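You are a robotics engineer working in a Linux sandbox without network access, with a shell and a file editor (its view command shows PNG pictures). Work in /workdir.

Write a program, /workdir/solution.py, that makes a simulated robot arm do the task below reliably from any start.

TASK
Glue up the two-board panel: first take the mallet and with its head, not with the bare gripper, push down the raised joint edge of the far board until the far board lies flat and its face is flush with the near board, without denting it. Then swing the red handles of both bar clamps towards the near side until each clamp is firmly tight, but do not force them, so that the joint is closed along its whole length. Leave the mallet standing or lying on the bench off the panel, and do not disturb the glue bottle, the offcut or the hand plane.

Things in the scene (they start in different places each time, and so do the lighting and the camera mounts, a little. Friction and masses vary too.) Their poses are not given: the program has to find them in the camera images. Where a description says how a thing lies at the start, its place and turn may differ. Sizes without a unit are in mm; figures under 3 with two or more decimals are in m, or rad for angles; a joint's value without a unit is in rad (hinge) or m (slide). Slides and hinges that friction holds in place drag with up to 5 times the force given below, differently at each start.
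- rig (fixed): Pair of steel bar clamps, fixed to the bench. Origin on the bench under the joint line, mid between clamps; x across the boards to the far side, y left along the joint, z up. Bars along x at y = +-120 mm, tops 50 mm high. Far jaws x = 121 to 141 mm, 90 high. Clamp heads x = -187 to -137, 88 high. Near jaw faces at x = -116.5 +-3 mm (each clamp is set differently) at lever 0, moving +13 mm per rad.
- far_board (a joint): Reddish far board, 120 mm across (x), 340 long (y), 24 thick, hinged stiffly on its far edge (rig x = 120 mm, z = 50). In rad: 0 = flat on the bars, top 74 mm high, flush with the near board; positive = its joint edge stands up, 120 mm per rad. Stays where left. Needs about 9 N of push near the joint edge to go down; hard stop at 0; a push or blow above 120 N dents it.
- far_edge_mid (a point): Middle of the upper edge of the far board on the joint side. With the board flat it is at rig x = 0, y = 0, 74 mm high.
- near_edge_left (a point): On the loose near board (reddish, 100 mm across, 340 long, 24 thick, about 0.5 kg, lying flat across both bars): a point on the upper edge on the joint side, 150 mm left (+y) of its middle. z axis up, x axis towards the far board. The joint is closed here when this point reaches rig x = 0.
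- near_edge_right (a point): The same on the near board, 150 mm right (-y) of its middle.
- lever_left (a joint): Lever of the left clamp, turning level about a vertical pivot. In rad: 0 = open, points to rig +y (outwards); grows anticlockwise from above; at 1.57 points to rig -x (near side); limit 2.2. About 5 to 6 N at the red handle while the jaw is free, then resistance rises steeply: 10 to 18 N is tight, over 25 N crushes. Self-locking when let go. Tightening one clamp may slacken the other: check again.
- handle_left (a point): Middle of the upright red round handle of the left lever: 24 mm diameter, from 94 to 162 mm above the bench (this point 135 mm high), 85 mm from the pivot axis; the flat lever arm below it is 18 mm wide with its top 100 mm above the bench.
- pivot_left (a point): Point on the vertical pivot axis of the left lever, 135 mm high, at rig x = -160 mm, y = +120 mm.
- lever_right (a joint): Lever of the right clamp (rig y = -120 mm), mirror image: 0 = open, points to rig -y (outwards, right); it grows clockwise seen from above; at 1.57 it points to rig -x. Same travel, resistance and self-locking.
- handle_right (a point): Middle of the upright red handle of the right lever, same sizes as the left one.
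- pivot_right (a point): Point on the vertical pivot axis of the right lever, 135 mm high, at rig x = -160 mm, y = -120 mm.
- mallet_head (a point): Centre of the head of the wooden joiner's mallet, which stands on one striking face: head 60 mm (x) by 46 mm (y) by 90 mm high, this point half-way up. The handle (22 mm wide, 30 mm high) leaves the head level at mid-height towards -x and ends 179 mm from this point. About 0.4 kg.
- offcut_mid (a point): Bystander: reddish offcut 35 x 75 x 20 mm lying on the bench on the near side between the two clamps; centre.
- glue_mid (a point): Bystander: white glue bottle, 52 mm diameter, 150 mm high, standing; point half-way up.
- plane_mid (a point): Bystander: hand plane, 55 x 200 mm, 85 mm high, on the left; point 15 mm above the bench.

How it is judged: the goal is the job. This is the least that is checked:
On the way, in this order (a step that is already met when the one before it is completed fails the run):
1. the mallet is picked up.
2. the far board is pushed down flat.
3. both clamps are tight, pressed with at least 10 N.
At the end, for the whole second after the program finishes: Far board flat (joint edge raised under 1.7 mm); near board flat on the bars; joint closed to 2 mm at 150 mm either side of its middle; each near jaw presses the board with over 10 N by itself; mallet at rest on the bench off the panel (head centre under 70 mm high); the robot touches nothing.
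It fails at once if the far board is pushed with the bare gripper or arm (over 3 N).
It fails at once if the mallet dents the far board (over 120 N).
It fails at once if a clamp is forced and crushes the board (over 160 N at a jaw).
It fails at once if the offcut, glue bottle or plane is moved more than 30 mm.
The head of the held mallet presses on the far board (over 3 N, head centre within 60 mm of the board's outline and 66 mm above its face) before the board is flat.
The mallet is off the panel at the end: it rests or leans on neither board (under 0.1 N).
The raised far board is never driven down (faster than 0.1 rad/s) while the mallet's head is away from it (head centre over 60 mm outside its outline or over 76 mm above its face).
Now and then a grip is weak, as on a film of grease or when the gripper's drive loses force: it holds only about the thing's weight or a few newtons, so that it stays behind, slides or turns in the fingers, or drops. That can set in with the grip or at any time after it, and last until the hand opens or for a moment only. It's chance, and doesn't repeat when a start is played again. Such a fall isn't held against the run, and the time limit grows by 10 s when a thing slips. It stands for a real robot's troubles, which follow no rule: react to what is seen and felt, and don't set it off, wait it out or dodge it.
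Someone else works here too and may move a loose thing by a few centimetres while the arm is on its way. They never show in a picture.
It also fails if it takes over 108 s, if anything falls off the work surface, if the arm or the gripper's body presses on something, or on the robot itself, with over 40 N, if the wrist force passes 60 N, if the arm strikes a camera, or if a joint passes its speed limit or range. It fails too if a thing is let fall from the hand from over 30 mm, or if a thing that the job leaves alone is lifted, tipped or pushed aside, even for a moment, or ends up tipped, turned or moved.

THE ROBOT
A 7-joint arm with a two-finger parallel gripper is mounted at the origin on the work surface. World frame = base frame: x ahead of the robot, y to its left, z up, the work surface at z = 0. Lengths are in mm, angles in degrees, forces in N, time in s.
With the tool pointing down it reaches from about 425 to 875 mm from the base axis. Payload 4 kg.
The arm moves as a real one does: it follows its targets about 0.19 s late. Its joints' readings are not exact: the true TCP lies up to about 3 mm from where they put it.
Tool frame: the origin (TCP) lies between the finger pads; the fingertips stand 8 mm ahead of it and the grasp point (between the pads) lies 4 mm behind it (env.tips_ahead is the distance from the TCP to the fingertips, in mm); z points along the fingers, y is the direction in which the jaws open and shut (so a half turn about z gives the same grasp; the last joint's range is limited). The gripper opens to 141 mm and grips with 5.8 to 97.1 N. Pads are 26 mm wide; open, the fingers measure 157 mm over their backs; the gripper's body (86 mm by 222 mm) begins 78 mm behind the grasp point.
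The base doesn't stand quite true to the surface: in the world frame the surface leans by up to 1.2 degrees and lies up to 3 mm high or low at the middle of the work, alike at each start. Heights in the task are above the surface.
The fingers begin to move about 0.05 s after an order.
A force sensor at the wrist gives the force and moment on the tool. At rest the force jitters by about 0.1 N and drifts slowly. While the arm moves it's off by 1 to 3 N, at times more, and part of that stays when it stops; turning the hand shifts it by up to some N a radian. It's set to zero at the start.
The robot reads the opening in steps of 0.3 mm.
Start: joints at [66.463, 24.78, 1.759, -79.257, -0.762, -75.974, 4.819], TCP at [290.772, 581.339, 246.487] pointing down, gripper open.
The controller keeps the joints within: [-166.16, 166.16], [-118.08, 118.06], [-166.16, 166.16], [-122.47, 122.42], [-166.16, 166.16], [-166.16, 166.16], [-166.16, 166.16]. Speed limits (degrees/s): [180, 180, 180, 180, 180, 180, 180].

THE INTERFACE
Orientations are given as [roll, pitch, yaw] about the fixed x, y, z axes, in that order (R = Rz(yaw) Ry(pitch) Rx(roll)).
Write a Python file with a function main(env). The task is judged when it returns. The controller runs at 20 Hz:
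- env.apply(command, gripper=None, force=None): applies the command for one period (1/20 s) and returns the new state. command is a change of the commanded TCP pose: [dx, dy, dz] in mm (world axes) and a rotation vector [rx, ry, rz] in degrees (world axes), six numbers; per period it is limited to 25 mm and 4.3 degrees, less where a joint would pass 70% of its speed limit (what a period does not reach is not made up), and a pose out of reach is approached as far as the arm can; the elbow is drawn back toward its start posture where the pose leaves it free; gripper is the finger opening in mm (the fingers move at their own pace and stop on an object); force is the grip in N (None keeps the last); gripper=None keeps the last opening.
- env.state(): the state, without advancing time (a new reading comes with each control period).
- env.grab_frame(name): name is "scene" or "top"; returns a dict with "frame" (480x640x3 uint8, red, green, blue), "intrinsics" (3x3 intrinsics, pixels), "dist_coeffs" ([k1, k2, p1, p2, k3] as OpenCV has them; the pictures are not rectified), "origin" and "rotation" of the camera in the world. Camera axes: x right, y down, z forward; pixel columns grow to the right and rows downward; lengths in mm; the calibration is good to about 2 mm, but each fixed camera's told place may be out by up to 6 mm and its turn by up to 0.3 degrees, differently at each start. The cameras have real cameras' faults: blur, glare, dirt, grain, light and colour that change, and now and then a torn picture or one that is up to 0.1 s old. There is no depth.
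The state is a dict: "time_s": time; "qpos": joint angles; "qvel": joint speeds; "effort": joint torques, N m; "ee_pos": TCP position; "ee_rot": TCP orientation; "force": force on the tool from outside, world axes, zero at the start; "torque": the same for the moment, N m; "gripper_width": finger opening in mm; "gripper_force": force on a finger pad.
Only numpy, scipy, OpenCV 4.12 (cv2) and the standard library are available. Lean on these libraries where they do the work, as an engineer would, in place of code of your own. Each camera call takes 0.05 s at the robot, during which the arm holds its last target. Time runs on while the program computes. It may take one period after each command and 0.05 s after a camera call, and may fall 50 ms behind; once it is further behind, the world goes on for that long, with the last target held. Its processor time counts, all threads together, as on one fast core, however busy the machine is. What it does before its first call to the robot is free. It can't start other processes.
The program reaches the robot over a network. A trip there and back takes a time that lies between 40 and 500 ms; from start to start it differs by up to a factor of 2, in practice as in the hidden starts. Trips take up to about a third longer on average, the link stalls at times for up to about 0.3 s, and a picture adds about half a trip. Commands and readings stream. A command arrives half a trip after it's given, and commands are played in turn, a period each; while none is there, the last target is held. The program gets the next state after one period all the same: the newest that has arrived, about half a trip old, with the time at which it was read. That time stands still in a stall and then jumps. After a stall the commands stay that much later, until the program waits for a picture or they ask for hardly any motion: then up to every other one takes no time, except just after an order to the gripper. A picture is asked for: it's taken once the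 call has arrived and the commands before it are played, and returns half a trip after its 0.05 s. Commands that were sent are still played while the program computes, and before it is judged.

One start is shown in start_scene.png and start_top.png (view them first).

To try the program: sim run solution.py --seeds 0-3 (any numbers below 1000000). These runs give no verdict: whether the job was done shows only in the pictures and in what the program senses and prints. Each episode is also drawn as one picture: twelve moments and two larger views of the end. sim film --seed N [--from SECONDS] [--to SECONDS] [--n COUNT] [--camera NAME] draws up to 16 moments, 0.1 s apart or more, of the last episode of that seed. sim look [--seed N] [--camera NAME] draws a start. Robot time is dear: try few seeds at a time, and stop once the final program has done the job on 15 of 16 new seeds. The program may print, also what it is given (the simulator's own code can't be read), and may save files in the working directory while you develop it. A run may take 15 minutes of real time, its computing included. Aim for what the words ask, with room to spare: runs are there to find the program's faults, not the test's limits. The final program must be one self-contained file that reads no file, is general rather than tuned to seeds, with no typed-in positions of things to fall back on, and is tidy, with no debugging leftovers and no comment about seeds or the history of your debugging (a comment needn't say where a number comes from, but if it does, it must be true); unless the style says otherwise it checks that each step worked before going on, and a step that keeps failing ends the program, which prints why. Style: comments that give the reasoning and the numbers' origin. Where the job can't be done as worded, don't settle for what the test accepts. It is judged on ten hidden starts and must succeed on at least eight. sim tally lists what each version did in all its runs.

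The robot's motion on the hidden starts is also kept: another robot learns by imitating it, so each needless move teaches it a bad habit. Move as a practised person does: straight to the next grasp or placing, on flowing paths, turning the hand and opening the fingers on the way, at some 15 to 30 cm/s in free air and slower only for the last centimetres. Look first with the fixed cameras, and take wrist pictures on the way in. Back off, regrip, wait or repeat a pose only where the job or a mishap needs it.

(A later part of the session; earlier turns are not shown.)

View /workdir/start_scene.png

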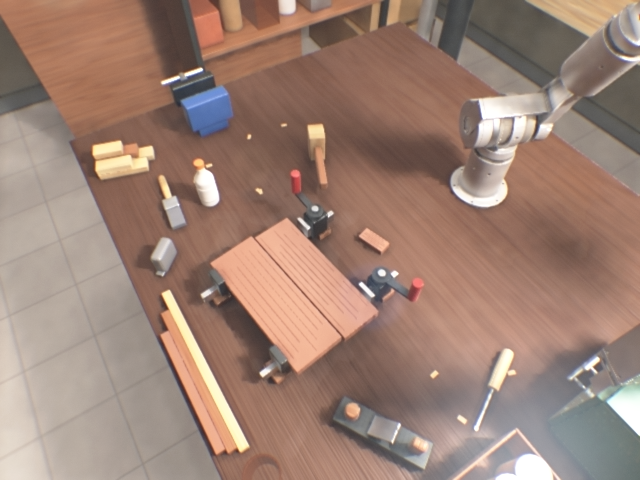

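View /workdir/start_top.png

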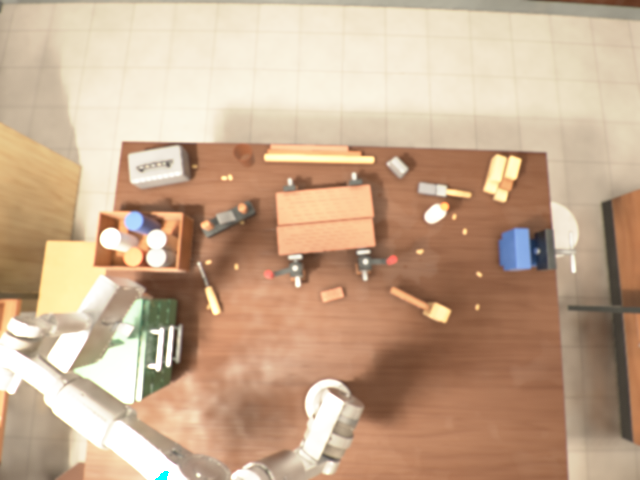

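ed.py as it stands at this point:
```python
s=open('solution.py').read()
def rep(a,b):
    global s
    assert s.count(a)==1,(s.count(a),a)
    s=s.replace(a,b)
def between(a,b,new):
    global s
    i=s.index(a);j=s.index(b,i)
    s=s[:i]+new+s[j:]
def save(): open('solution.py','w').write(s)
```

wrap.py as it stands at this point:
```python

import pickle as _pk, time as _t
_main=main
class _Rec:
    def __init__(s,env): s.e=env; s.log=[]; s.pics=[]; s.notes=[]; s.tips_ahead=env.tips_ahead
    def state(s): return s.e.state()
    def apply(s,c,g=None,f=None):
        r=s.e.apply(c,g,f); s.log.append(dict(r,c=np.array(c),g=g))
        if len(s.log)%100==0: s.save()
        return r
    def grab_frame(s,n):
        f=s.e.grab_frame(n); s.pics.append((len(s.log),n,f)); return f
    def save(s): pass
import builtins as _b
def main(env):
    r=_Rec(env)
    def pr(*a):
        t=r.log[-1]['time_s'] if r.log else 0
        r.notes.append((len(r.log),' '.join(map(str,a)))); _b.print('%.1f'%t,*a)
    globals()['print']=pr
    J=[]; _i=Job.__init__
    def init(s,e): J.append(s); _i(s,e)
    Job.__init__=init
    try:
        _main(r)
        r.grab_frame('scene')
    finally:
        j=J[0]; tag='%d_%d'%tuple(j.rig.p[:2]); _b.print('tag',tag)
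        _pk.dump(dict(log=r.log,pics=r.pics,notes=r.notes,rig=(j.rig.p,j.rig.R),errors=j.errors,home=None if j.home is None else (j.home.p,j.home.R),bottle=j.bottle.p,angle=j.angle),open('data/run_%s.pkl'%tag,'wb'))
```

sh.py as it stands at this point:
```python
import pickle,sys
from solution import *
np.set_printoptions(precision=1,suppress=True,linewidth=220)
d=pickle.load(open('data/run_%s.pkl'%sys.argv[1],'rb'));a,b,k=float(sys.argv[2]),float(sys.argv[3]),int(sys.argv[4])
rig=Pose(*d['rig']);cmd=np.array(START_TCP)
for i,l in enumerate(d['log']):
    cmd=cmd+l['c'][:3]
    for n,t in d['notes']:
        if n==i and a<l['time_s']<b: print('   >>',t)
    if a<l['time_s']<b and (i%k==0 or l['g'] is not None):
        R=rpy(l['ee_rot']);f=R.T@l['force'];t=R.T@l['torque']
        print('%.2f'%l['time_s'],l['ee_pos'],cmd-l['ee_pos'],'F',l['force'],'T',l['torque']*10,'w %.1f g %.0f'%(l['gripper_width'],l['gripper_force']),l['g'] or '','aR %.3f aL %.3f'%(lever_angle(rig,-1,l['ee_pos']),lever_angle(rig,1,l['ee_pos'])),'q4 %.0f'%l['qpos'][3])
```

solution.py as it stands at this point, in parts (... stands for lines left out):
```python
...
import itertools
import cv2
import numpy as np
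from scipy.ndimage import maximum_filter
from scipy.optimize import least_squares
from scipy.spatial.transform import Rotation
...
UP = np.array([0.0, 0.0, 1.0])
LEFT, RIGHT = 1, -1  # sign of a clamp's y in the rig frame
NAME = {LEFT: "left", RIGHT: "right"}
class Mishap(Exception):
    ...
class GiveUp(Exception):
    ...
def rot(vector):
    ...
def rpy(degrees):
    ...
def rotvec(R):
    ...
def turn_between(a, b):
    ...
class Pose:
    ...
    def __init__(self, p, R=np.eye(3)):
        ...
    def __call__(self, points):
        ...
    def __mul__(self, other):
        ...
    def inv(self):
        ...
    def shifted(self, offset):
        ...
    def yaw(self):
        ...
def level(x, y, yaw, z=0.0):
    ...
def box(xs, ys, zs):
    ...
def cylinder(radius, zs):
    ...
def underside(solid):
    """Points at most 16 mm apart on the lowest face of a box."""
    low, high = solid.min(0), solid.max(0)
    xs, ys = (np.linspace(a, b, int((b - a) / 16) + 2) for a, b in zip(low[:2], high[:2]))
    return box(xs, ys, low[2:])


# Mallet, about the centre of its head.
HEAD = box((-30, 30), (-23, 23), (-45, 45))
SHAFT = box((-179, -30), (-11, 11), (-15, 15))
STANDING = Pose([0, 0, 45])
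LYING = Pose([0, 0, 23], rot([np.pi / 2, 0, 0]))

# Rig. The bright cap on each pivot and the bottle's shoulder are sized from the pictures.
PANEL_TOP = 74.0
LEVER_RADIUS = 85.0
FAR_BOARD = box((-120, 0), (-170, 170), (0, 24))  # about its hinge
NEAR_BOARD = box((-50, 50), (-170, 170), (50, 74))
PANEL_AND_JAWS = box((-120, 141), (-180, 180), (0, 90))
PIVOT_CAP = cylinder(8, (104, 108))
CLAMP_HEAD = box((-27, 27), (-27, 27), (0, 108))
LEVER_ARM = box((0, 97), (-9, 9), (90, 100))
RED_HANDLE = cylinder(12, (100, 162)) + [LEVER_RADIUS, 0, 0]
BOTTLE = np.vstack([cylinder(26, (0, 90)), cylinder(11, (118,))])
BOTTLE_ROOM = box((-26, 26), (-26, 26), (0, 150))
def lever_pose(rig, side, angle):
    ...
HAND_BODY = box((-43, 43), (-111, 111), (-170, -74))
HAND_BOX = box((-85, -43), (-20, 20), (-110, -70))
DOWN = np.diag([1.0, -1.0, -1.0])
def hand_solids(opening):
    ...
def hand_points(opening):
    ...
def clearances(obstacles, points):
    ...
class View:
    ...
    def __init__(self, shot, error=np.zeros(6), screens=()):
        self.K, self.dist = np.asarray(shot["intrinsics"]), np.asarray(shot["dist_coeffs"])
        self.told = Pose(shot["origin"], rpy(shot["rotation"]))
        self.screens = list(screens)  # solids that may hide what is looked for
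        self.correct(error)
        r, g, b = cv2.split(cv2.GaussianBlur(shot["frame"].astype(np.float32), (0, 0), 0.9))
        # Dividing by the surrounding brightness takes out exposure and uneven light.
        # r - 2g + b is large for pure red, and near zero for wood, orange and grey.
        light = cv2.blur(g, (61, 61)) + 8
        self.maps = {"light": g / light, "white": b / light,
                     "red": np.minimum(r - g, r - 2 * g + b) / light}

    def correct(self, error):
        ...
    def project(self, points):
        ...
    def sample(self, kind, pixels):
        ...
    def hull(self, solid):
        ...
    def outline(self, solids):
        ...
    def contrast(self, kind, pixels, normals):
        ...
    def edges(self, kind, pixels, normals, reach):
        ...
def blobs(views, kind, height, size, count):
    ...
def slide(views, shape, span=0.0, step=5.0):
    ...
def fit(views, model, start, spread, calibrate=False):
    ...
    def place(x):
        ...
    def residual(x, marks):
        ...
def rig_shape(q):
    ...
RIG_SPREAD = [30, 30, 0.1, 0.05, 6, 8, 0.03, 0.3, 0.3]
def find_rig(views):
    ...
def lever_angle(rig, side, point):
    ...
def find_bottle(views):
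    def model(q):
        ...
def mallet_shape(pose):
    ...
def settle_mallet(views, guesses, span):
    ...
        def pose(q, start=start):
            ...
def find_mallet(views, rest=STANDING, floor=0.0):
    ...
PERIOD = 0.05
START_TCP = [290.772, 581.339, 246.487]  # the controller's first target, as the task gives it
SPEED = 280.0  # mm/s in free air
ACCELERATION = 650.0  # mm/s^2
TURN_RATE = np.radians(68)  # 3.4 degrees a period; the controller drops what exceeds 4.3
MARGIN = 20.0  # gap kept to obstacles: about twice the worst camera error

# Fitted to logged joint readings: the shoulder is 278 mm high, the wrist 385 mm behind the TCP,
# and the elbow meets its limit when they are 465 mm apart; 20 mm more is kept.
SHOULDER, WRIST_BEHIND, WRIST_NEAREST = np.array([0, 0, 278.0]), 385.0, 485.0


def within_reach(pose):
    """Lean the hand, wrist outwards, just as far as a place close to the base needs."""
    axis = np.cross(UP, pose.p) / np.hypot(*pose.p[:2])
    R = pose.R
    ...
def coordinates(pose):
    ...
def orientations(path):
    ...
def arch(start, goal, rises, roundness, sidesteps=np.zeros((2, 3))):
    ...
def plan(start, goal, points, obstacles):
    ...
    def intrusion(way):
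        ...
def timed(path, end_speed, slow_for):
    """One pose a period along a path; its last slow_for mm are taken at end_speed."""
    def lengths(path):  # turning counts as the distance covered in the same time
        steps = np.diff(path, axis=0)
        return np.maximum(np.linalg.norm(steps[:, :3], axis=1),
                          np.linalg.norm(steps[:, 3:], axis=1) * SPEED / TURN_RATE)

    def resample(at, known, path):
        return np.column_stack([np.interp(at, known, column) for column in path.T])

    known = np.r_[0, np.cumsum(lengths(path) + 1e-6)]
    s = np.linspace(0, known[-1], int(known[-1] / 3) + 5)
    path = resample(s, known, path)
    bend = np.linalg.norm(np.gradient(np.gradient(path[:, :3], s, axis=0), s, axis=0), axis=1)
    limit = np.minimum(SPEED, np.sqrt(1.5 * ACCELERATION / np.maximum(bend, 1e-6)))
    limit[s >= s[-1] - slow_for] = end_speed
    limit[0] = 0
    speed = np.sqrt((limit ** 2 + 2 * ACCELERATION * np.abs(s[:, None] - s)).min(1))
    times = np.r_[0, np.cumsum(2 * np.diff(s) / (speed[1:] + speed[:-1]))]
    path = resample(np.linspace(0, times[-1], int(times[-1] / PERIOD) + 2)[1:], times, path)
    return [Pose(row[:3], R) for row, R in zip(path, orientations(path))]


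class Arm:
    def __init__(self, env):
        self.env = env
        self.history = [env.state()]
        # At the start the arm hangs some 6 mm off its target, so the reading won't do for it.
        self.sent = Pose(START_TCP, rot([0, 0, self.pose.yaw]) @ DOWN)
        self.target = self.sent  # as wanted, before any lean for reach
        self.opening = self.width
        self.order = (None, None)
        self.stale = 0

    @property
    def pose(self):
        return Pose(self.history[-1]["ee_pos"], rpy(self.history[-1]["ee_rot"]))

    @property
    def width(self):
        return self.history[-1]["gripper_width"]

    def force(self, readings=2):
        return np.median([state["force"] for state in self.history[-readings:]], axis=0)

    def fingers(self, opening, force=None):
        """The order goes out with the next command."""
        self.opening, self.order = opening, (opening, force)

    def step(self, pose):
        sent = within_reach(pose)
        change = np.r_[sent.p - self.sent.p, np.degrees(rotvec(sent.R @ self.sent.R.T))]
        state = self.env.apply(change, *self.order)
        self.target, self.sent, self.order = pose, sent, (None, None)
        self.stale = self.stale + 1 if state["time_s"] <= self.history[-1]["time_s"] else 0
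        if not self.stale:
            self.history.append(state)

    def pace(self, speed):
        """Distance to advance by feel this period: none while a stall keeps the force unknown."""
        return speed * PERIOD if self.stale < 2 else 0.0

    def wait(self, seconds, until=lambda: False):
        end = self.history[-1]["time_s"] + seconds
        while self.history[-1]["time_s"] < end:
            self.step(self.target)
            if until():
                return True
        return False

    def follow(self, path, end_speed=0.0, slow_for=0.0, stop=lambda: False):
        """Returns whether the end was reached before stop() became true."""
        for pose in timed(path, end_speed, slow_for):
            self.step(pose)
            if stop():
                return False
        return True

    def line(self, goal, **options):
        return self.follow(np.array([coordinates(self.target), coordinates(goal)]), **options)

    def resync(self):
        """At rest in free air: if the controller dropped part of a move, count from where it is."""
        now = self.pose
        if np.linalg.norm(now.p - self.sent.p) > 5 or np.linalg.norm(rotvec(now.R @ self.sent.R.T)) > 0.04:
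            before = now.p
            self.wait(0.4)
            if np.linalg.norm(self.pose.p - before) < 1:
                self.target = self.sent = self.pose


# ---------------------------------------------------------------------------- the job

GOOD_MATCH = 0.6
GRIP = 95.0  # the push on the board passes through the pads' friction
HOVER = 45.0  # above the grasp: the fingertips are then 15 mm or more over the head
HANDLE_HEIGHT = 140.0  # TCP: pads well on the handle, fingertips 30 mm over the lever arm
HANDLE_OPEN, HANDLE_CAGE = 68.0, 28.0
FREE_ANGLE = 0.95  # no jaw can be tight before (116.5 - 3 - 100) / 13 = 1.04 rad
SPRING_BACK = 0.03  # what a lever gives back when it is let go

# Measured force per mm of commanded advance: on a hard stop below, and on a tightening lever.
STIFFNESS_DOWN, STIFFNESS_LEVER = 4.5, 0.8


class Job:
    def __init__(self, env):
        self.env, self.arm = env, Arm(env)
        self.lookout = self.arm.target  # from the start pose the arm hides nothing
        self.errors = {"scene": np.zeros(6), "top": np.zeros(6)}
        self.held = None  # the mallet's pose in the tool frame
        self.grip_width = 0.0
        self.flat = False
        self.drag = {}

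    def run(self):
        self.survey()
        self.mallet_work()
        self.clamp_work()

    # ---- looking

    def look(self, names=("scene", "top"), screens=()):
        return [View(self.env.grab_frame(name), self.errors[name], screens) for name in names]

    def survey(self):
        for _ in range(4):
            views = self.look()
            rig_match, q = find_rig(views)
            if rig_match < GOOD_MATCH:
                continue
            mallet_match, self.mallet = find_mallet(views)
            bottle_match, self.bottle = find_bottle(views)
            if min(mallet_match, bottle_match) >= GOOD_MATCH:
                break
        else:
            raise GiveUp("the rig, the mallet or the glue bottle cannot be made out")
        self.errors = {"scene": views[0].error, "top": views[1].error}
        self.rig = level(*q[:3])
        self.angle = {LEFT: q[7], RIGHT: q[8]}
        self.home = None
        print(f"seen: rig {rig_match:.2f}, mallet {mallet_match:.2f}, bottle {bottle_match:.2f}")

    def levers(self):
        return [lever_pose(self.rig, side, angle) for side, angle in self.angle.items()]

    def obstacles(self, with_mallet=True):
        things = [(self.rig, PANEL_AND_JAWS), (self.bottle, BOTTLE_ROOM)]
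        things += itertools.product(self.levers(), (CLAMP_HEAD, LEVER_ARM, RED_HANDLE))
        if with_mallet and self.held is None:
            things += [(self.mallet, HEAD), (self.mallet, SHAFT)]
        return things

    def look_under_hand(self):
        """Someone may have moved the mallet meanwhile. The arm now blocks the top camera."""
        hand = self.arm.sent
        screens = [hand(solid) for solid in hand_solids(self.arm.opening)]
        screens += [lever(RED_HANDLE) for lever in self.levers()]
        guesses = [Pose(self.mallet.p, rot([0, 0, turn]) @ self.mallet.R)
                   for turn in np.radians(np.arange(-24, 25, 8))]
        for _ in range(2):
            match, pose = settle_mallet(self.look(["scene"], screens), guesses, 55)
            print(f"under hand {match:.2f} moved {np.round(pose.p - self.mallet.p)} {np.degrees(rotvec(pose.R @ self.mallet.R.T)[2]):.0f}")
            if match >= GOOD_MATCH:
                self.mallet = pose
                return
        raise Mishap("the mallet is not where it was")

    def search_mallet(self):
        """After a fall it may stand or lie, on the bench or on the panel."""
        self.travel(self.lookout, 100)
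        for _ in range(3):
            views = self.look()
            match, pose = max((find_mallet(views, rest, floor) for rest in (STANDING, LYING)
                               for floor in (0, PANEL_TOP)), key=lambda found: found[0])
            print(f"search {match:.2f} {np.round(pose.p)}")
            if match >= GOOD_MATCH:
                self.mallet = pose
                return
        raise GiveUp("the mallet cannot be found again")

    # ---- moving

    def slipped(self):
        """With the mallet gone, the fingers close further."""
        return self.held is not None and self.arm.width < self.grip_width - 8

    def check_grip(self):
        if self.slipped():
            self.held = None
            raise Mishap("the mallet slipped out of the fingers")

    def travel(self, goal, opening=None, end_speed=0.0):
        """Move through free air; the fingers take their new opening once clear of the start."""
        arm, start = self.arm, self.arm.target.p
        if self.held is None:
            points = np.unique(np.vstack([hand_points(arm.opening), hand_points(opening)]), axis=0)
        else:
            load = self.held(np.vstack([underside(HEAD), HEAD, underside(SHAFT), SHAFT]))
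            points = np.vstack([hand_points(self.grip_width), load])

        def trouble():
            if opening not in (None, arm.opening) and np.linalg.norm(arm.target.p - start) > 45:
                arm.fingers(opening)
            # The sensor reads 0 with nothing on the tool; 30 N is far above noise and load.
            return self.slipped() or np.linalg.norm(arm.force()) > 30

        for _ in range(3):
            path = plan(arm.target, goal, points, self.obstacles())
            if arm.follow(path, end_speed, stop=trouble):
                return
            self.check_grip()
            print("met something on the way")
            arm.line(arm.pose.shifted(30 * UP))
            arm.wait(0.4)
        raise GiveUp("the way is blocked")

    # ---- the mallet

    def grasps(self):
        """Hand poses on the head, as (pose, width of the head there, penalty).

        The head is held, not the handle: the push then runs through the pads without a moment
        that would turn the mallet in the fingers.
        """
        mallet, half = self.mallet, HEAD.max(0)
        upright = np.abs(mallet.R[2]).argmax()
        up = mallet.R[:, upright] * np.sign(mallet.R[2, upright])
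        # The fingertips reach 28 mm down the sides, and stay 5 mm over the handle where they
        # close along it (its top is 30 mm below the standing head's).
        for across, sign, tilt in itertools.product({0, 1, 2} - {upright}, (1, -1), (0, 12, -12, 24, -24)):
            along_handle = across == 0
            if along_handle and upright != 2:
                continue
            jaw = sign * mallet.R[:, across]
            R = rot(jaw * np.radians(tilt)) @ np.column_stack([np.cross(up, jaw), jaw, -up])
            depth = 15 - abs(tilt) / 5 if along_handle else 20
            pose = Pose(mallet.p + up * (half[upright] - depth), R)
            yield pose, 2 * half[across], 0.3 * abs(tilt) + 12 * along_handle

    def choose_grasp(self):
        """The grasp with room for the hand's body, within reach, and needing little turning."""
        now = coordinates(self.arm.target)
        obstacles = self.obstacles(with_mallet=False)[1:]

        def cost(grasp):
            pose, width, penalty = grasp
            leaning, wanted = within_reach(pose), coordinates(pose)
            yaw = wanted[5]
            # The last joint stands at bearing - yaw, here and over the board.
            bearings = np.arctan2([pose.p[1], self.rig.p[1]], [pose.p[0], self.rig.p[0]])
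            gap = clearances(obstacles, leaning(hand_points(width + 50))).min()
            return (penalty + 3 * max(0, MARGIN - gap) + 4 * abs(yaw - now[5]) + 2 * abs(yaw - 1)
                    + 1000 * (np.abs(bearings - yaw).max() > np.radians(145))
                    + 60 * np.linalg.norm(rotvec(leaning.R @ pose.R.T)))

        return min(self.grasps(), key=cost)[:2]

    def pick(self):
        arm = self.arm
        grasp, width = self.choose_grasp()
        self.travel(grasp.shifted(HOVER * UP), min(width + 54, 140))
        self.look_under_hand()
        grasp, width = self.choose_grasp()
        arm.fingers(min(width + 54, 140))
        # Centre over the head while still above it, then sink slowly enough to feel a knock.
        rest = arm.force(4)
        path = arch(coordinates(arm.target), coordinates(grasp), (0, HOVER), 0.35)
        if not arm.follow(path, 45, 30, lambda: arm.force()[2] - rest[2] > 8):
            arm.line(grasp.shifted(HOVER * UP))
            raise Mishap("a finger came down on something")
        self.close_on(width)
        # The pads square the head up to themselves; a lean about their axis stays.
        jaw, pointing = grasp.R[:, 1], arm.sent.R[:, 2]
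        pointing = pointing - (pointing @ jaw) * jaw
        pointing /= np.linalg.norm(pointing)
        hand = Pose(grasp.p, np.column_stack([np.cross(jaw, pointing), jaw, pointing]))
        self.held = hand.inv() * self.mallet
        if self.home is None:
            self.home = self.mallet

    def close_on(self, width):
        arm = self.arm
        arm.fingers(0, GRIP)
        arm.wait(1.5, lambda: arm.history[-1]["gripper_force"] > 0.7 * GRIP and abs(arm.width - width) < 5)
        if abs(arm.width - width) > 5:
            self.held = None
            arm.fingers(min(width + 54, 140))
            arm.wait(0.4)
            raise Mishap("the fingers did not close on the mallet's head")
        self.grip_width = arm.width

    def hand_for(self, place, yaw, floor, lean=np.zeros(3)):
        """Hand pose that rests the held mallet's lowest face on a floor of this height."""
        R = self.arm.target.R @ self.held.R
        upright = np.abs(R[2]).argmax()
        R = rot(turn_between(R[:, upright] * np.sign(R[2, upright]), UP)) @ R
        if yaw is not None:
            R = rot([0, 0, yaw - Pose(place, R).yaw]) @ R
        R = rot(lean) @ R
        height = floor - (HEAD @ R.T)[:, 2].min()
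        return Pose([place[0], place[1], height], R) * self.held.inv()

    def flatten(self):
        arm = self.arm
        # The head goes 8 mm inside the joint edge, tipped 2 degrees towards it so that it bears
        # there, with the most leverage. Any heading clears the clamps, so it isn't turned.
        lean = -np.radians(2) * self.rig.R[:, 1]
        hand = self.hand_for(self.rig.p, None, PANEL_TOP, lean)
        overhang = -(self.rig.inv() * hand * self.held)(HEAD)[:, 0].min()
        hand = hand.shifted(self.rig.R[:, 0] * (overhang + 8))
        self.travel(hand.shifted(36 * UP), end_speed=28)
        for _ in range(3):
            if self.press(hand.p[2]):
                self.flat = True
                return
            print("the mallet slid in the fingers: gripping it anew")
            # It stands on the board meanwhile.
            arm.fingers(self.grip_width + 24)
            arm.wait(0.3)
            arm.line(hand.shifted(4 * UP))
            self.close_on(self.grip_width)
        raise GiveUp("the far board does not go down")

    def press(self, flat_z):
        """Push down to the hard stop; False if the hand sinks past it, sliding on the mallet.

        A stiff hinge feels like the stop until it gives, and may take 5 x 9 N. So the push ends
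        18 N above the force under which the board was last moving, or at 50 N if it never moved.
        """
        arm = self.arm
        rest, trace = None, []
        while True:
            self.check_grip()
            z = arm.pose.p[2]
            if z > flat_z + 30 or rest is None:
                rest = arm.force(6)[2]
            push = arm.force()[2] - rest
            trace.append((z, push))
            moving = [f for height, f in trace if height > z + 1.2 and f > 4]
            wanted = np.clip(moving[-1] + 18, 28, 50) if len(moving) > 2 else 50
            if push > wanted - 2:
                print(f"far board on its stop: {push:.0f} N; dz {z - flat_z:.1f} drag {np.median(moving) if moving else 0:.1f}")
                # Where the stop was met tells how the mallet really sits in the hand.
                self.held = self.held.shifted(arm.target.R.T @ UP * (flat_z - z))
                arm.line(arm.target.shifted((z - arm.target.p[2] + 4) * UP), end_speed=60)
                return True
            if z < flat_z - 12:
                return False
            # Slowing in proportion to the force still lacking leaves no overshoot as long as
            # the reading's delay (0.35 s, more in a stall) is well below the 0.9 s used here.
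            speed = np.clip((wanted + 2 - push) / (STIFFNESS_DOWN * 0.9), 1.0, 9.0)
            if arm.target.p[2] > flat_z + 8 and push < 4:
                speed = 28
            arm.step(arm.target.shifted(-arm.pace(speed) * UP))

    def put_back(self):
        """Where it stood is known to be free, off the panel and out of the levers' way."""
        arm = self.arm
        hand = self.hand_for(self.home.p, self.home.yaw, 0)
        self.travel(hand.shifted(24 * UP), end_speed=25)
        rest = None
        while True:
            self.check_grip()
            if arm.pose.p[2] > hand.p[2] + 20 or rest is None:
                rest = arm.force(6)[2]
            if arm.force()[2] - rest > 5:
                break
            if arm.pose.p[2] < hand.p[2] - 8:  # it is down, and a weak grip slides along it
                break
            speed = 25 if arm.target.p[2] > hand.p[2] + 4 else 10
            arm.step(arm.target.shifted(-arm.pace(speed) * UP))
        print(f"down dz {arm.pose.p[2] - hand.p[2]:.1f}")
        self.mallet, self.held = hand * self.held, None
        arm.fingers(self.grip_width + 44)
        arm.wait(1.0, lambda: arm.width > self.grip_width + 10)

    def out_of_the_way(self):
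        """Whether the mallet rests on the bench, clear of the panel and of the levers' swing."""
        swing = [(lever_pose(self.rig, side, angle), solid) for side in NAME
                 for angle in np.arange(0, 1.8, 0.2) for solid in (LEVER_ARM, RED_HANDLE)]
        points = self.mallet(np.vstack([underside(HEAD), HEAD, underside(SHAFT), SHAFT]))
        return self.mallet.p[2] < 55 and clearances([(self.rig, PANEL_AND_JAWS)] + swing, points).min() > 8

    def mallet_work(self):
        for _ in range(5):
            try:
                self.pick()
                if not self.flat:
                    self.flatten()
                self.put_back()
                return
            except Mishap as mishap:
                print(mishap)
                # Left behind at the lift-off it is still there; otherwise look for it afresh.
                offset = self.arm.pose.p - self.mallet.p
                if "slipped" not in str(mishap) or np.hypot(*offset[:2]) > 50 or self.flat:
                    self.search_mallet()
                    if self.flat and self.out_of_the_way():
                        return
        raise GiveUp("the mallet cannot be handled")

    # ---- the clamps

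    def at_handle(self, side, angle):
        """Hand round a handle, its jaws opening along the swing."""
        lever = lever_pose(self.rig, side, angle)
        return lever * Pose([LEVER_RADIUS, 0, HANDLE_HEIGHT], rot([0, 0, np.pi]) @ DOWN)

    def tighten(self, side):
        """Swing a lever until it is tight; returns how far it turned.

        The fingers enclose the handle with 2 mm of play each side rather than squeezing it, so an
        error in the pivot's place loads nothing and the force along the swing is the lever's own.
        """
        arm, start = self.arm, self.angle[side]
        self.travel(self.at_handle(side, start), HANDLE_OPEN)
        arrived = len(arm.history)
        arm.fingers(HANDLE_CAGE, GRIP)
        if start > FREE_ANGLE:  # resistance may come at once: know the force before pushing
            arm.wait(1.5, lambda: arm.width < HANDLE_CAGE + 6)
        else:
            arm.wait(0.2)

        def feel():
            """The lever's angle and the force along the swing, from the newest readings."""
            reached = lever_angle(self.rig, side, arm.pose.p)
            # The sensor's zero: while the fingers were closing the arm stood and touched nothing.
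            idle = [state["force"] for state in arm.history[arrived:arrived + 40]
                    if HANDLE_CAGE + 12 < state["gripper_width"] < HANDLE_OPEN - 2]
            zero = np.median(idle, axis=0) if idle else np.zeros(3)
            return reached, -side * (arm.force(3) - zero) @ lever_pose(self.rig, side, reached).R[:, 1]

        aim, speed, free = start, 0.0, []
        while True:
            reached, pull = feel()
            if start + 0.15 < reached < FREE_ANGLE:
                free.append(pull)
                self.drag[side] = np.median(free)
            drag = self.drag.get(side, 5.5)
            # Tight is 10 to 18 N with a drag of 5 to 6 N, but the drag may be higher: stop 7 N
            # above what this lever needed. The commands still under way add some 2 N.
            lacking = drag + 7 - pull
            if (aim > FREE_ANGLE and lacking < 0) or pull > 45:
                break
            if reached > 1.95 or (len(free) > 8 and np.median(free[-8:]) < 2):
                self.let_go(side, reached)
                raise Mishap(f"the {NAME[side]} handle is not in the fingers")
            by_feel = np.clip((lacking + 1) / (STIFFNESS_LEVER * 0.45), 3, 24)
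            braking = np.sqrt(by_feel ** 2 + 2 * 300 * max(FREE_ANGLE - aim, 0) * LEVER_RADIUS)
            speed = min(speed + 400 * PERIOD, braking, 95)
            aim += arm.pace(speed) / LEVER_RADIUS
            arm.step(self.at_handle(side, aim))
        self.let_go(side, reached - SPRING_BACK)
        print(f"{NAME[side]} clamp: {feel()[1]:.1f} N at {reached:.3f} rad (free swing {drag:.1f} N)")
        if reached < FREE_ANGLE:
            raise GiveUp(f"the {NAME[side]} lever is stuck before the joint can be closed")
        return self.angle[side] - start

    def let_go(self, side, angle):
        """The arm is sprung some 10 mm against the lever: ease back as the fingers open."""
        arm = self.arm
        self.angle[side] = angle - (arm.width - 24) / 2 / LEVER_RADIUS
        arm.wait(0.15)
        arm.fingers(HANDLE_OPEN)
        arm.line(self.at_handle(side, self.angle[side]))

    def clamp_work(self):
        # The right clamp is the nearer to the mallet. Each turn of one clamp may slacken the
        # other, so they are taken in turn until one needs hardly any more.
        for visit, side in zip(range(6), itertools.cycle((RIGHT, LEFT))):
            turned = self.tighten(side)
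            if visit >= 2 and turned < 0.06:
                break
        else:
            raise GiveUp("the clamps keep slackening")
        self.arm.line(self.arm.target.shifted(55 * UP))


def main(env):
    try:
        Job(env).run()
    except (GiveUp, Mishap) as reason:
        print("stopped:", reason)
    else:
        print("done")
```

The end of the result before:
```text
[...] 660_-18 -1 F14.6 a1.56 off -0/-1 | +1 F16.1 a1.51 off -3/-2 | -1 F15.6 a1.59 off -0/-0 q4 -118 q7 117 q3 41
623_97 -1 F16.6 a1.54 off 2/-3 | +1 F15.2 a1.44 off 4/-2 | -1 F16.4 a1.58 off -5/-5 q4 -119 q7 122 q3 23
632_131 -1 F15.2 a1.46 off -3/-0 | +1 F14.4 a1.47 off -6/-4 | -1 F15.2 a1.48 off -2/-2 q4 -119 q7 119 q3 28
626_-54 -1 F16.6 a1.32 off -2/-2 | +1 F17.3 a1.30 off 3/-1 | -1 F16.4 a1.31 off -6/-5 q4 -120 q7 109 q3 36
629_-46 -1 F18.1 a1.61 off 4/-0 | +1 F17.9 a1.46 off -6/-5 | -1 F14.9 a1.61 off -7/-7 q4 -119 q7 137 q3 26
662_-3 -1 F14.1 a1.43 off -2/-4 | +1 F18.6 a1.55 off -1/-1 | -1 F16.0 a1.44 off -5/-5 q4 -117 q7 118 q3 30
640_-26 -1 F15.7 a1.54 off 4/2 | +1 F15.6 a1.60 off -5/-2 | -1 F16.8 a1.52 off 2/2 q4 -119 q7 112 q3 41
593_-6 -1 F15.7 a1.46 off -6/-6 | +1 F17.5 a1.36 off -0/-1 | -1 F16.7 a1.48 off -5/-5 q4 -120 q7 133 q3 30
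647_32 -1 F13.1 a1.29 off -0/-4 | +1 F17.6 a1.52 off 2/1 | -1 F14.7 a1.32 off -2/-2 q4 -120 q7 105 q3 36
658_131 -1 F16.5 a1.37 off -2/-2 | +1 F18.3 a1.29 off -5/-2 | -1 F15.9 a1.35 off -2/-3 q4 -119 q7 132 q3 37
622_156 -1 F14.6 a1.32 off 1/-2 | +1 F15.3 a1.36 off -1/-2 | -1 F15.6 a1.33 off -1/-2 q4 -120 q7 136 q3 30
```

```bash
cd /workdir; cat > pl.py <<'E'
import pickle,glob,re
from solution import *
np.set_printoptions(precision=4,suppress=True,linewidth=220)
A=[];b=[]
for f in glob.glob('data/run_*.pkl'):
    d=pickle.load(open(f,'rb'));t=' '.join(n for _,n in d['notes'])
    a=float(re.search(r'N; dz (\S+)',t)[1]);c=float(re.search(r'down dz (\S+)',t)[1])
    D=d['rig'][0][:2]+[35,0]-d['home'][0][:2];A.append([*D,1]);b.append([a,-c,a+c]);print(D.round(),a,c)
A=np.array(A);b=np.array(b)
for cols in ([0,1,2],[0,1]):
  x=np.linalg.lstsq(A[:,cols],b,rcond=None)[0];print(x,(A[:,cols]@x-b).std(0))
# free height of rig / mallet / bottle from two-view fits
import solution as S
Z=[]
for f in sorted(glob.glob('data/cap_*.pkl')):
    d=pickle.load(open(f,'rb'));vs=[View(x) for x in d['f'][:2]]
    _,q=find_rig(vs);_,m=find_mallet(vs)
    for v in vs:v.correct(np.zeros(6))
    def model(x):
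        o=Pose([0,0,0]);R=Pose([x[0],x[1],x[9]],rot([x[10],x[11],0]));qq=np.r_[0,0,x[2:9]]
        return [(k,[R(s) for s in so]) for k,so in rig_shape(qq)]
    _,x=fit(vs,model,np.r_[q,0,0,0],RIG_SPREAD+[10,.03,.03],True)
    for v in vs:v.correct(np.zeros(6))
    _,y=fit(vs,lambda y:mallet_shape(Pose(m.p+y[:3],rot([0,0,y[3]])@m.R)),np.zeros(4),[20,20,20,.1])
    Z.append([*x[:2],*x[9:],*m.p[:2],y[2]])
Z=np.array(Z);print(Z.mean(0),Z.std(0)/np.sqrt(32))
E
OMP_NUM_THREADS=1 python3 pl.py
```

```text
[399. 543.] -7.0 5.5
[251. 555.] -5.4 3.1
[239. 666.] -5.4 3.1
[216. 320.] -6.0 3.4
[226. 425.] -5.2 3.0
[388. 306.] -6.1 6.3
[255. 281.] -3.7 3.7
[347. 414.] -6.9 5.1
[238. 338.] -4.2 3.7
[347. 219.] -7.3 5.9
[209. 417.] -4.9 2.9
[329. 293.] -5.3 5.1
[250. 284.] -4.2 3.8
[257. 346.] -4.9 3.7
[154. 402.] -3.0 1.7
[115. 432.] -3.9 1.4
[[-0.0124 -0.0167  0.0042]
 [-0.0019  0.0024 -0.0043]
 [-1.1775 -0.3704 -0.8072]] [0.733  0.1868 0.6561]
[[-0.0146 -0.0174  0.0028]
 [-0.0034  0.0019 -0.0053]] [0.7645 0.1989 0.6728]
[ 623.0984   40.8436   -0.9494    0.0077    0.0193  435.6126 -323.3712   -1.3671] [ 3.8699 10.3287  0.4456  0.0012  0.0008 13.0629 12.7125  1.5145]
```

```bash
cd /workdir; python3 - <<'E'
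from ed import *
rep('''# Mallet, about the centre''','''# The bench's frame in the robot's; the program works in the bench's frame throughout. Its lean
# is alike at each start. The slope (-17 mm a metre along x, +3 along y) was measured by touching
# bench and panel with the mallet over many starts, the height with the two cameras.
BENCH = Pose([0, 0, 9.5], rot([0.003, 0.017, 0]))

# Mallet, about the centre''')
rep('''self.told = Pose(shot["origin"], rpy(shot["rotation"]))''','''self.told = BENCH.inv() * Pose(shot["origin"], rpy(shot["rotation"]))''')
rep('''np.array([0, 0, 278.0]), 385.0''','''BENCH.inv()([0, 0, 278]), 385.0''')
rep('''        self.sent = Pose(START_TCP, rot([0, 0, self.pose.yaw]) @ DOWN)''','''        self.sent = BENCH.inv() * Pose(START_TCP, rot([0, 0, self.pose.yaw]) @ DOWN)''')
rep('''        return Pose(self.history[-1]["ee_pos"], rpy''','''        return BENCH.inv() * Pose(self.history[-1]["ee_pos"], rpy''')
rep('''self.history[-readings:]], axis=0)''','''self.history[-readings:]], axis=0) @ BENCH.R''')
rep('''        change = np.r_[sent.p - self.sent.p, np.degrees(rotvec(sent.R @ self.sent.R.T))]
''','''        change = np.r_[BENCH.R @ (sent.p - self.sent.p),
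                       BENCH.R @ np.degrees(rotvec(sent.R @ self.sent.R.T))]
''')
rep('''zero = np.median(idle, axis=0) if idle''','''zero = np.median(idle, axis=0) @ BENCH.R if idle''')
between("    def follow(self","    def line(",'''    def follow(self, path, end_speed=0.0, slow_for=0.0, stop=lambda: False):
        """Returns whether the end was reached before stop() became true."""
        for pose in timed(path, end_speed, slow_for):
            self.step(pose)
            if stop():
                return False
        return True

''')
between("    def resync(","\n\n# ------",'''    def resync(self):
        """Stopped in free air: if the controller dropped part of a move, count from where it is."""
        def astray():
            return (np.linalg.norm(self.pose.p - self.sent.p) > 10
                    or np.linalg.norm(rotvec(self.pose.R @ self.sent.R.T)) > 0.07)

        if astray() and not self.wait(0.8, lambda: not astray()):
            self.target = self.sent = self.pose
''')
between("    def look_under_hand","    # ---- moving",'''    def see_mallet_in_place(self, least_match):
        """Update the mallet's pose if it rests as before, within 55 mm of where it was.

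        Only the scene camera sees it under the hand; the arm blocks the top one.
        """
        screens = [self.arm.sent(solid) for solid in hand_solids(self.arm.opening)]
        screens += [lever(RED_HANDLE) for lever in self.levers()]
        guesses = [Pose(self.mallet.p, rot([0, 0, turn]) @ self.mallet.R)
                   for turn in np.radians(np.arange(-24, 25, 8))]
        for _ in range(2):  # a picture may be torn
            match, pose = settle_mallet(self.look(["scene"], screens), guesses, 55)
            print(f"under hand {match:.2f} moved {np.round(pose.p - self.mallet.p)} {np.degrees(rotvec(pose.R @ self.mallet.R.T)[2]):.0f}")
            if match >= least_match:
                self.mallet = pose
                return True
        return False

    def search_mallet(self):
        """After a fall it may stand or lie, on the bench or on the panel."""
        self.travel(self.lookout, 100)
        for _ in range(3):
            views = self.look()
            match, pose = max((find_mallet(views, rest, floor) for rest in (STANDING, LYING)
                               for floor in (0, PANEL_TOP)), key=lambda found: found[0])
            print(f"search {match:.2f} {np.round(pose.p)} {np.round(pose.R[2],2)}")
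            if match >= GOOD_MATCH:
                self.mallet = pose
                return
        raise GiveUp("the mallet cannot be found again")

    def search_handle(self, side):
        self.travel(self.lookout, HANDLE_OPEN)
        views = self.look()
        match, self.angle[side] = max(
            (slide(views, [("red", [lever_pose(self.rig, side, angle)(RED_HANDLE)])])[0], angle)
            for angle in np.arange(-0.06, 2.2, 0.02))
        if match < GOOD_MATCH:
            raise GiveUp(f"the {NAME[side]} handle cannot be found again")

    def joint_gaps(self):
        """Width of the dark line at the joint 150 mm left and right of its middle."""
        view = self.look(["scene"])[0]
        xs = np.arange(-12, 12.1, 0.5)
        gaps = []
        for side in NAME:
            strip = box(xs, side * np.arange(135, 161), [PANEL_TOP]).reshape(len(xs), -1, 3)
            profile = view.sample("light", view.project(self.rig(strip))).mean(1)
            face = np.percentile(profile, 75)
            # A gap is about half as bright as the boards.
            gaps.append(np.clip(0.95 - profile / face, 0, None).sum() * 0.5 / 0.5)
        return gaps

''')
rep('''        self.look_under_hand()
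''','''        # Someone may have moved the mallet while the arm was on its way.
        if not self.see_mallet_in_place(GOOD_MATCH):
            raise Mishap("the mallet is not where it was")
        arm.resync()
''')
between("        def cost(grasp)","        return min(self.grasps","""        def cost(grasp):
            pose, width, penalty = grasp
            leaning, yaw = within_reach(pose), coordinates(pose)[5]
            gap = clearances(obstacles, leaning(hand_points(width + 50))).min()
            # The last joint stands at bearing - yaw: here, over the board, and at the put-down.
            home = self.home or self.mallet
            yaw_home = (yaw + home.yaw - self.mallet.yaw + np.pi) % (2 * np.pi) - np.pi
            twist = max(abs(np.arctan2(place.p[1], place.p[0]) - heading)
                        for place, heading in ((pose, yaw), (self.rig, yaw), (home, yaw_home)))
            turning = abs(yaw - now[5]) + abs(yaw_home - yaw) + abs(first_handle - yaw_home)
            lean = np.linalg.norm(rotvec(leaning.R @ pose.R.T))
            return (penalty + 3 * max(0, MARGIN - gap) + 3 * turning + 60 * lean
                    + 1000 * max(0, twist - np.radians(140)))

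""")
rep('''        now = coordinates(self.arm.target)
''','''        now = coordinates(self.arm.target)
        first_handle = self.at_handle(RIGHT, self.angle[RIGHT]).yaw
''')
between("        for _ in range(3):\n            if self.press","    def out_of_the_way",'''        hanging = arm.force(30)[2]
        for _ in range(3):
            if self.press(hand.p[2], hanging):
                self.flat = True
                return
            print("the mallet slid in the fingers: gripping it anew")
            # It stands on the board meanwhile, which may still be some 7 mm up.
            arm.fingers(self.grip_width + 24)
            arm.wait(0.2)
            arm.line(hand.shifted(6 * UP))
            self.close_on(self.grip_width)
        raise GiveUp("the far board does not go down")

    def press(self, flat_z, hanging):
        """Push down to the hard stop; False if the hand sinks past it, sliding on the mallet.

        A stiff hinge feels like the stop until it gives, and may take 5 x 9 N. So the push ends
        17 N above the force under which the board was last moving, or at 48 N if it never moved.
        """
        arm, trace = self.arm, []
        while True:
            self.check_grip()
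            z, push = arm.pose.p[2], arm.force()[2] - hanging
            trace.append((z, push))
            moving = [force for height, force in trace if height > z + 1.2 and force > 4]
            wanted = np.clip(moving[-1] + 17, 26, 48) if len(moving) > 2 else 48
            if push > wanted:
                break
            if z < flat_z - 8:
                return False
            # Slowing in proportion to the force still lacking leaves little overshoot as long as
            # the readings' delay (0.35 s, more in a stall) stays below the 0.9 s used here.
            speed = np.clip((wanted + 5 - push) / (STIFFNESS_DOWN * 0.9), 1.0, 9.0)
            if arm.target.p[2] > flat_z + 11 and push < 4:
                speed = 28
            arm.step(arm.target.shifted(-arm.pace(speed) * UP))
        print(f"far board on its stop: {push:.0f} N; dz {z - flat_z:.1f} drag {np.median(moving) if moving else 0:.1f}")
        # Where the stop was met tells how the mallet really sits in the hand.
        self.held = self.held.shifted(arm.target.R.T @ UP * (flat_z - z))
        arm.line(arm.target.shifted((z - arm.target.p[2] + 6) * UP), end_speed=60)
        return True

    def put_back(self):
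        """Where it stood is known to be free, off the panel and out of the levers' way."""
        arm = self.arm
        hand = self.hand_for(self.home.p, self.home.yaw, 0)
        self.travel(hand.shifted(24 * UP), end_speed=25)
        hanging = arm.force(30)[2]
        # Down until the bench bears the mallet's 4 N, or a weak grip slides along the head.
        while arm.force()[2] - hanging < 4 and arm.pose.p[2] > hand.p[2] - 6:
            self.check_grip()
            speed = 25 if arm.target.p[2] > hand.p[2] + 3 else 8
            arm.step(arm.target.shifted(-arm.pace(speed) * UP))
        print(f"down dz {arm.pose.p[2] - hand.p[2]:.1f}")
        self.mallet, self.held = hand * self.held, None
        arm.fingers(self.grip_width + 44)
        arm.wait(1.0, lambda: arm.width > self.grip_width + 5)

''')
between("    def mallet_work","    # ---- the clamps",'''    def mallet_work(self):
        for _ in range(5):
            try:
                self.pick()
                if not self.flat:
                    self.flatten()
                self.put_back()
                return
            except Mishap as mishap:
                print(mishap)
                # If it stayed behind at the lift-off, one picture from here shows that.
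                lifted = self.arm.target.p - self.mallet.p
                if not (lifted[2] > 90 and np.hypot(*lifted[:2]) < 200
                        and self.see_mallet_in_place(SURE_MATCH)):
                    self.search_mallet()
                if self.flat and self.out_of_the_way():
                    return
        raise GiveUp("the mallet cannot be handled")

''')
rep("GOOD_MATCH = 0.6\n","GOOD_MATCH, SURE_MATCH = 0.6, 0.8  # right fits scored 0.76 to 1\n")
rep('''        lever = lever_pose(self.rig, side, angle)
        return lever * Pose([LEVER_RADIUS, 0,''','''        # Under load the hand ends some 2 mm inside its commanded arc (seen in the wrist moment).
        lever = lever_pose(self.rig, side, angle)
        return lever * Pose([LEVER_RADIUS + 2, 0,''')
rep('''            if reached > 1.95 or (len(free) > 8 and np.median(free[-8:]) < 2):
                self.let_go(side, reached)
                raise Mishap(f"the {NAME[side]} handle is not in the fingers")
''','''            missed = reached > 2.0 or (len(free) > 8 and np.median(free[-8:]) < 2)
            if missed or (reached > start + 0.15 and pull > 2 and arm.width > HANDLE_CAGE + 12):
                self.let_go(side, reached)
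                raise Mishap(f"the fingers do not hold the {NAME[side]} handle")
''')
rep('''        self.let_go(side, reached - SPRING_BACK)
        print(f"{NAME[side]} clamp: {feel()[1]:.1f} N at {reached:.3f} rad (free swing {drag:.1f} N)")
''','''        print(f"{NAME[side]} clamp: {pull:.1f} N at {reached:.2f} rad (free swing {drag:.1f} N)")
        self.let_go(side, reached - SPRING_BACK)
''')
rep("return self.angle[side] - start","return reached")
rep("returns how far it turned","returns the angle at which it was")
rep("        arm.wait(0.15)\n","")
between("    def clamp_work","\n\ndef main",'''    def clamp_work(self):
        # The right clamp is the nearer to the mallet. Each turn of one clamp may slacken the
        # other, so they are taken in turn until one comes tight about where it did before.
        side, tight_at = RIGHT, {}
        for _ in range(7):
            try:
                angle = self.tighten(side)
            except Mishap as mishap:
                print(mishap)
                self.search_handle(side)
                continue
            if angle - tight_at.get(side, -np.inf) < 0.06:
                break
            tight_at[side], side = angle, -side
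        else:
            raise GiveUp("the clamps do not stay tight")
        self.arm.line(self.arm.target.shifted(55 * UP))
        print("gaps", np.round(self.joint_gaps(), 1))
''')
save()
E
python3 - <<'E'
s=open('/workdir/wrap.py').read()
s=s.replace("    def apply(s,c,g=None,f=None):\n","""    def apply(s,c,g=None,f=None):
        if INJ:
            j=s.J[0];n=len(s.log);mode,ph,k=INJ[int(j.rig.p[0]+j.rig.p[1])%len(INJ)]
            on={'out':j.held is not None,'back':j.flat,'lev':j.arm.opening==28}[ph]
            if on and s.t0 is None: s.t0=n+k
            if s.t0 is not None:
                if mode=='drop':
                    if n==s.t0: g=j.grip_width+12; print('INJECT',mode,ph,k,np.round(j.arm.target.p))
                    if n==s.t0+7 and j.held is not None: g=0
                if mode=='weak':
                    if n==s.t0: g,f=j.arm.opening,5.8; print('INJECT',mode,ph,k,np.round(j.arm.target.p))
""").replace("s.tips_ahead=env.tips_ahead","s.t0=None").replace("J=[]; _i","J=r.J=[]; _i")
s=s.replace("angle=j.angle)","angle=j.angle,flat=j.flat)")
open('/workdir/wrap.py','w').write(s)
E
sed -i "s/rig=Pose(\*d\['rig'\])/rig=BENCH*Pose(*d['rig'])/" st.py sh.py
mk(){ (cat solution.py; echo "INJ=$1"; cat wrap.py) > dev.py; }; declare -f mk > mk.sh
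mk "[('drop','out',2),('drop','out',22),('drop','out',34),('drop','out',48),('drop','back',12),('drop','back',26),('weak','out',0),('drop','out',60)]"; sim run dev.py --seeds 16-23 | grep -v drawn
```

```text
seed 16: ran (47.99 s, 1.18 s of it while the program computed)
  peaks (forces smoothed over 0.04 s; joint_speed as a share of its limit): {'wrist_N': 26.88, 'joint_speed': 0.6}; upsets: ['mallet was moved 20 mm at 3.8 s']
  printed:
    0.0 seen: rig 0.91, mallet 0.87, bottle 0.97
    4.5 under hand 0.89 moved [19. -5.  0.] -2
    8.3 INJECT drop out 34 [ 513. -126.  255.]
    9.1 the mallet slipped out of the fingers
    11.9 search 0.83 [ 522. -117.  119.] [0. 0. 1.]
    16.5 under hand 0.78 moved [-1. -4.  0.] 1
    22.9 far board on its stop: 26 N; dz -1.9 drag 7.6
    27.3 down dz 0.6
    34.8 right clamp: 13.6 N at 1.57 rad (free swing 6.0 N)
    40.6 left clamp: 12.6 N at 1.22 rad (free swing 5.2 N)
    45.0 right clamp: 15.3 N at 1.59 rad (free swing 6.0 N)
    46.1 gaps [0. 0.]
    46.1 done
    tag 574_27
seed 17: ran (54.5 s, 4.38 s of it while the program computed)
  peaks (forces smoothed over 0.04 s; joint_speed as a share of its limit): {'wrist_N': 25.75, 'joint_speed': 0.2}
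  printed:
    0.0 seen: rig 0.91, mallet 0.77, bottle 0.97
    4.7 under hand 0.61 moved [-1. -0.  0.] -1
    13.1 far board on its stop: 27 N; dz -2.8 drag 9.2
    13.9 INJECT drop back 12 [637.  -2. 217.]
    14.7 the mallet slipped out of the fingers
    14.7 under hand 0.24 moved [ 11. -45.   0.] -6
    14.7 under hand 0.15 moved [ 6. 56.  0.] -25
    18.8 search 0.69 [652.  -6. 119.] [0. 0. 1.]
    23.2 under hand 0.47 moved [-6. -1.  0.] 6
    23.2 under hand 0.46 moved [-6. -1.  0.] 6
    23.2 the mallet is not where it was
    26.8 search 0.69 [652.  -6. 119.] [0. 0. 1.]
    31.2 under hand 0.47 moved [-6. -1.  0.] 6
    31.2 under hand 0.47 moved [-6. -1.  0.] 6
    31.2 the mallet is not where it was
    35.0 search 0.69 [652.  -6. 119.] [0. 0. 1.]
    39.4 under hand 0.50 moved [-5. -2.  0.] 6
    39.4 under hand 0.49 moved [-4. -2.  0.] 6
    39.4 the mallet is not where it was
    43.0 search 0.69 [652.  -6. 119.] [0. 0. 1.]
    47.5 under hand 0.47 moved [-6. -1.  0.] 6
    47.5 under hand 0.48 moved [-3. -2.  0.] 6
    47.5 the mallet is not where it was
    51.3 search 0.69 [652.  -6. 119.] [0. 0. 1.]
    51.3 stopped: the mallet cannot be handled
    tag 612_40
seed 18: ran (18.77 s, 2.84 s of it while the program computed)
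  peaks (forces smoothed over 0.04 s; joint_speed as a share of its limit): {'wrist_N': 50.51, 'joint_speed': 0.3}; upsets: ['mallet was moved 35 mm at 3.9 s']
  printed:
    0.0 seen: rig 0.83, mallet 0.91, bottle 0.93
    4.1 under hand 0.94 moved [30. 14.  0.] -2
    8.8 INJECT drop out 48 [665. 108. 173.]
    9.6 the mallet slipped out of the fingers
    9.6 met something on the way
    13.2 search 0.57 [684. 110. 119.] [0. 0. 1.]
    13.2 search 0.56 [684. 110. 119.] [0. 0. 1.]
    13.2 search 0.57 [684. 110. 119.] [0. 0. 1.]
    13.2 stopped: the mallet cannot be found again
    tag 627_111
seed 19: ran (50.83 s, 1.2 s of it while the program computed)
  peaks (forces smoothed over 0.04 s; joint_speed as a share of its limit): {'wrist_N': 51.91, 'joint_speed': 0.54}
  printed:
    0.0 seen: rig 0.92, mallet 0.90, bottle 0.97
    4.8 under hand 0.97 moved [-1. -0.  0.] -1
    9.4 INJECT drop out 48 [695. -37. 242.]
    10.2 the mallet slipped out of the fingers
    13.4 search 0.78 [708. -29. 119.] [0. 0. 1.]
    18.1 under hand 0.65 moved [-3.  0.  0.] -0
    25.2 far board on its stop: 49 N; dz -0.8 drag 0.0
    25.6 met something on the way
    30.5 down dz 1.6
    36.5 right clamp: 13.6 N at 1.27 rad (free swing 6.5 N)
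    43.5 left clamp: 14.2 N at 1.45 rad (free swing 6.9 N)
    47.6 right clamp: 14.0 N at 1.27 rad (free swing 6.5 N)
    48.8 gaps [0. 0.]
    48.8 done
    tag 650_-30
seed 20: ran (43.89 s, 0.27 s of it while the program computed)
  peaks (forces smoothed over 0.04 s; joint_speed as a share of its limit): {'wrist_N': 47.58, 'joint_speed': 0.54}; upsets: ['mallet was moved 26 mm at 3.8 s']
  printed:
    0.0 seen: rig 0.92, mallet 0.93, bottle 0.99
    4.5 under hand 0.92 moved [-22.  15.   0.] -0
    6.7 INJECT weak out 0 [ 397. -266.   70.]
    14.4 the mallet slid in the fingers: gripping it anew
    18.1 far board on its stop: 48 N; dz 3.6 drag 0.0
    18.4 met something on the way
    22.8 down dz 1.8
    29.5 right clamp: 14.8 N at 1.37 rad (free swing 7.3 N)
    36.2 left clamp: 15.4 N at 1.35 rad (free swing 8.4 N)
    40.7 right clamp: 14.9 N at 1.39 rad (free swing 7.3 N)
    41.9 gaps [0. 0.]
    41.9 done
    tag 604_73
seed 21: ran (50.44 s, 1.22 s of it while the program computed)
  peaks (forces smoothed over 0.04 s; joint_speed as a share of its limit): {'wrist_N': 50.76, 'joint_speed': 0.51}
  printed:
    0.0 seen: rig 0.89, mallet 0.84, bottle 0.98
    4.6 under hand 0.64 moved [2. 2. 0.] -0
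    8.9 INJECT drop out 48 [639.  27. 261.]
    9.7 the mallet slipped out of the fingers
    12.4 search 0.70 [693.  37.  97.] [0. 1. 0.]
    16.8 under hand 0.77 moved [-2. -4.  0.] -0
    24.0 far board on its stop: 48 N; dz -0.2 drag 0.0
    24.4 met something on the way
    29.8 down dz 0.1
    35.9 right clamp: 14.7 N at 1.46 rad (free swing 7.1 N)
    43.3 left clamp: 13.5 N at 1.55 rad (free swing 6.4 N)
    47.5 right clamp: 14.5 N at 1.47 rad (free swing 7.1 N)
    48.7 gaps [0. 0.]
    48.7 done
    tag 663_100
seed 22: ran (36.58 s, 0.28 s of it while the program computed)
  peaks (forces smoothed over 0.04 s; joint_speed as a share of its limit): {'wrist_N': 32.48, 'joint_speed': 0.59}
  printed:
    0.0 seen: rig 0.88, mallet 0.91, bottle 0.92
    4.7 under hand 0.92 moved [-1. -2.  0.] -1
    9.9 INJECT drop out 60 [636.  14. 163.]
    11.7 far board on its stop: 32 N; dz 8.9 drag 9.4
    12.0 met something on the way
    16.4 down dz 3.2
    22.6 right clamp: 13.2 N at 1.37 rad (free swing 6.1 N)
    29.3 left clamp: 13.8 N at 1.47 rad (free swing 6.6 N)
    33.5 right clamp: 13.7 N at 1.36 rad (free swing 6.1 N)
    34.7 gaps [0. 0.]
    34.7 done
    tag 594_12
seed 23: ran (42.81 s, 0.35 s of it while the program computed)
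  peaks (forces smoothed over 0.04 s; joint_speed as a share of its limit): {'wrist_N': 46.31, 'joint_speed': 0.56}; upsets: ['mallet was moved 27 mm at 4.0 s']
  printed:
    0.0 seen: rig 0.94, mallet 0.87, bottle 0.99
    4.9 under hand 0.93 moved [21. 17.  0.] 0
    7.3 INJECT weak out 0 [ 500. -294.   70.]
    13.8 the mallet slid in the fingers: gripping it anew
    17.6 far board on its stop: 49 N; dz 3.9 drag 0.0
    18.0 met something on the way
    22.4 down dz 1.5
    27.7 right clamp: 12.9 N at 1.23 rad (free swing 5.9 N)
    35.3 left clamp: 14.2 N at 1.67 rad (free swing 7.2 N)
    39.4 right clamp: 13.8 N at 1.23 rad (free swing 5.9 N)
    40.6 gaps [0. 0.]
    40.6 done
    tag 631_-40
8 run
```

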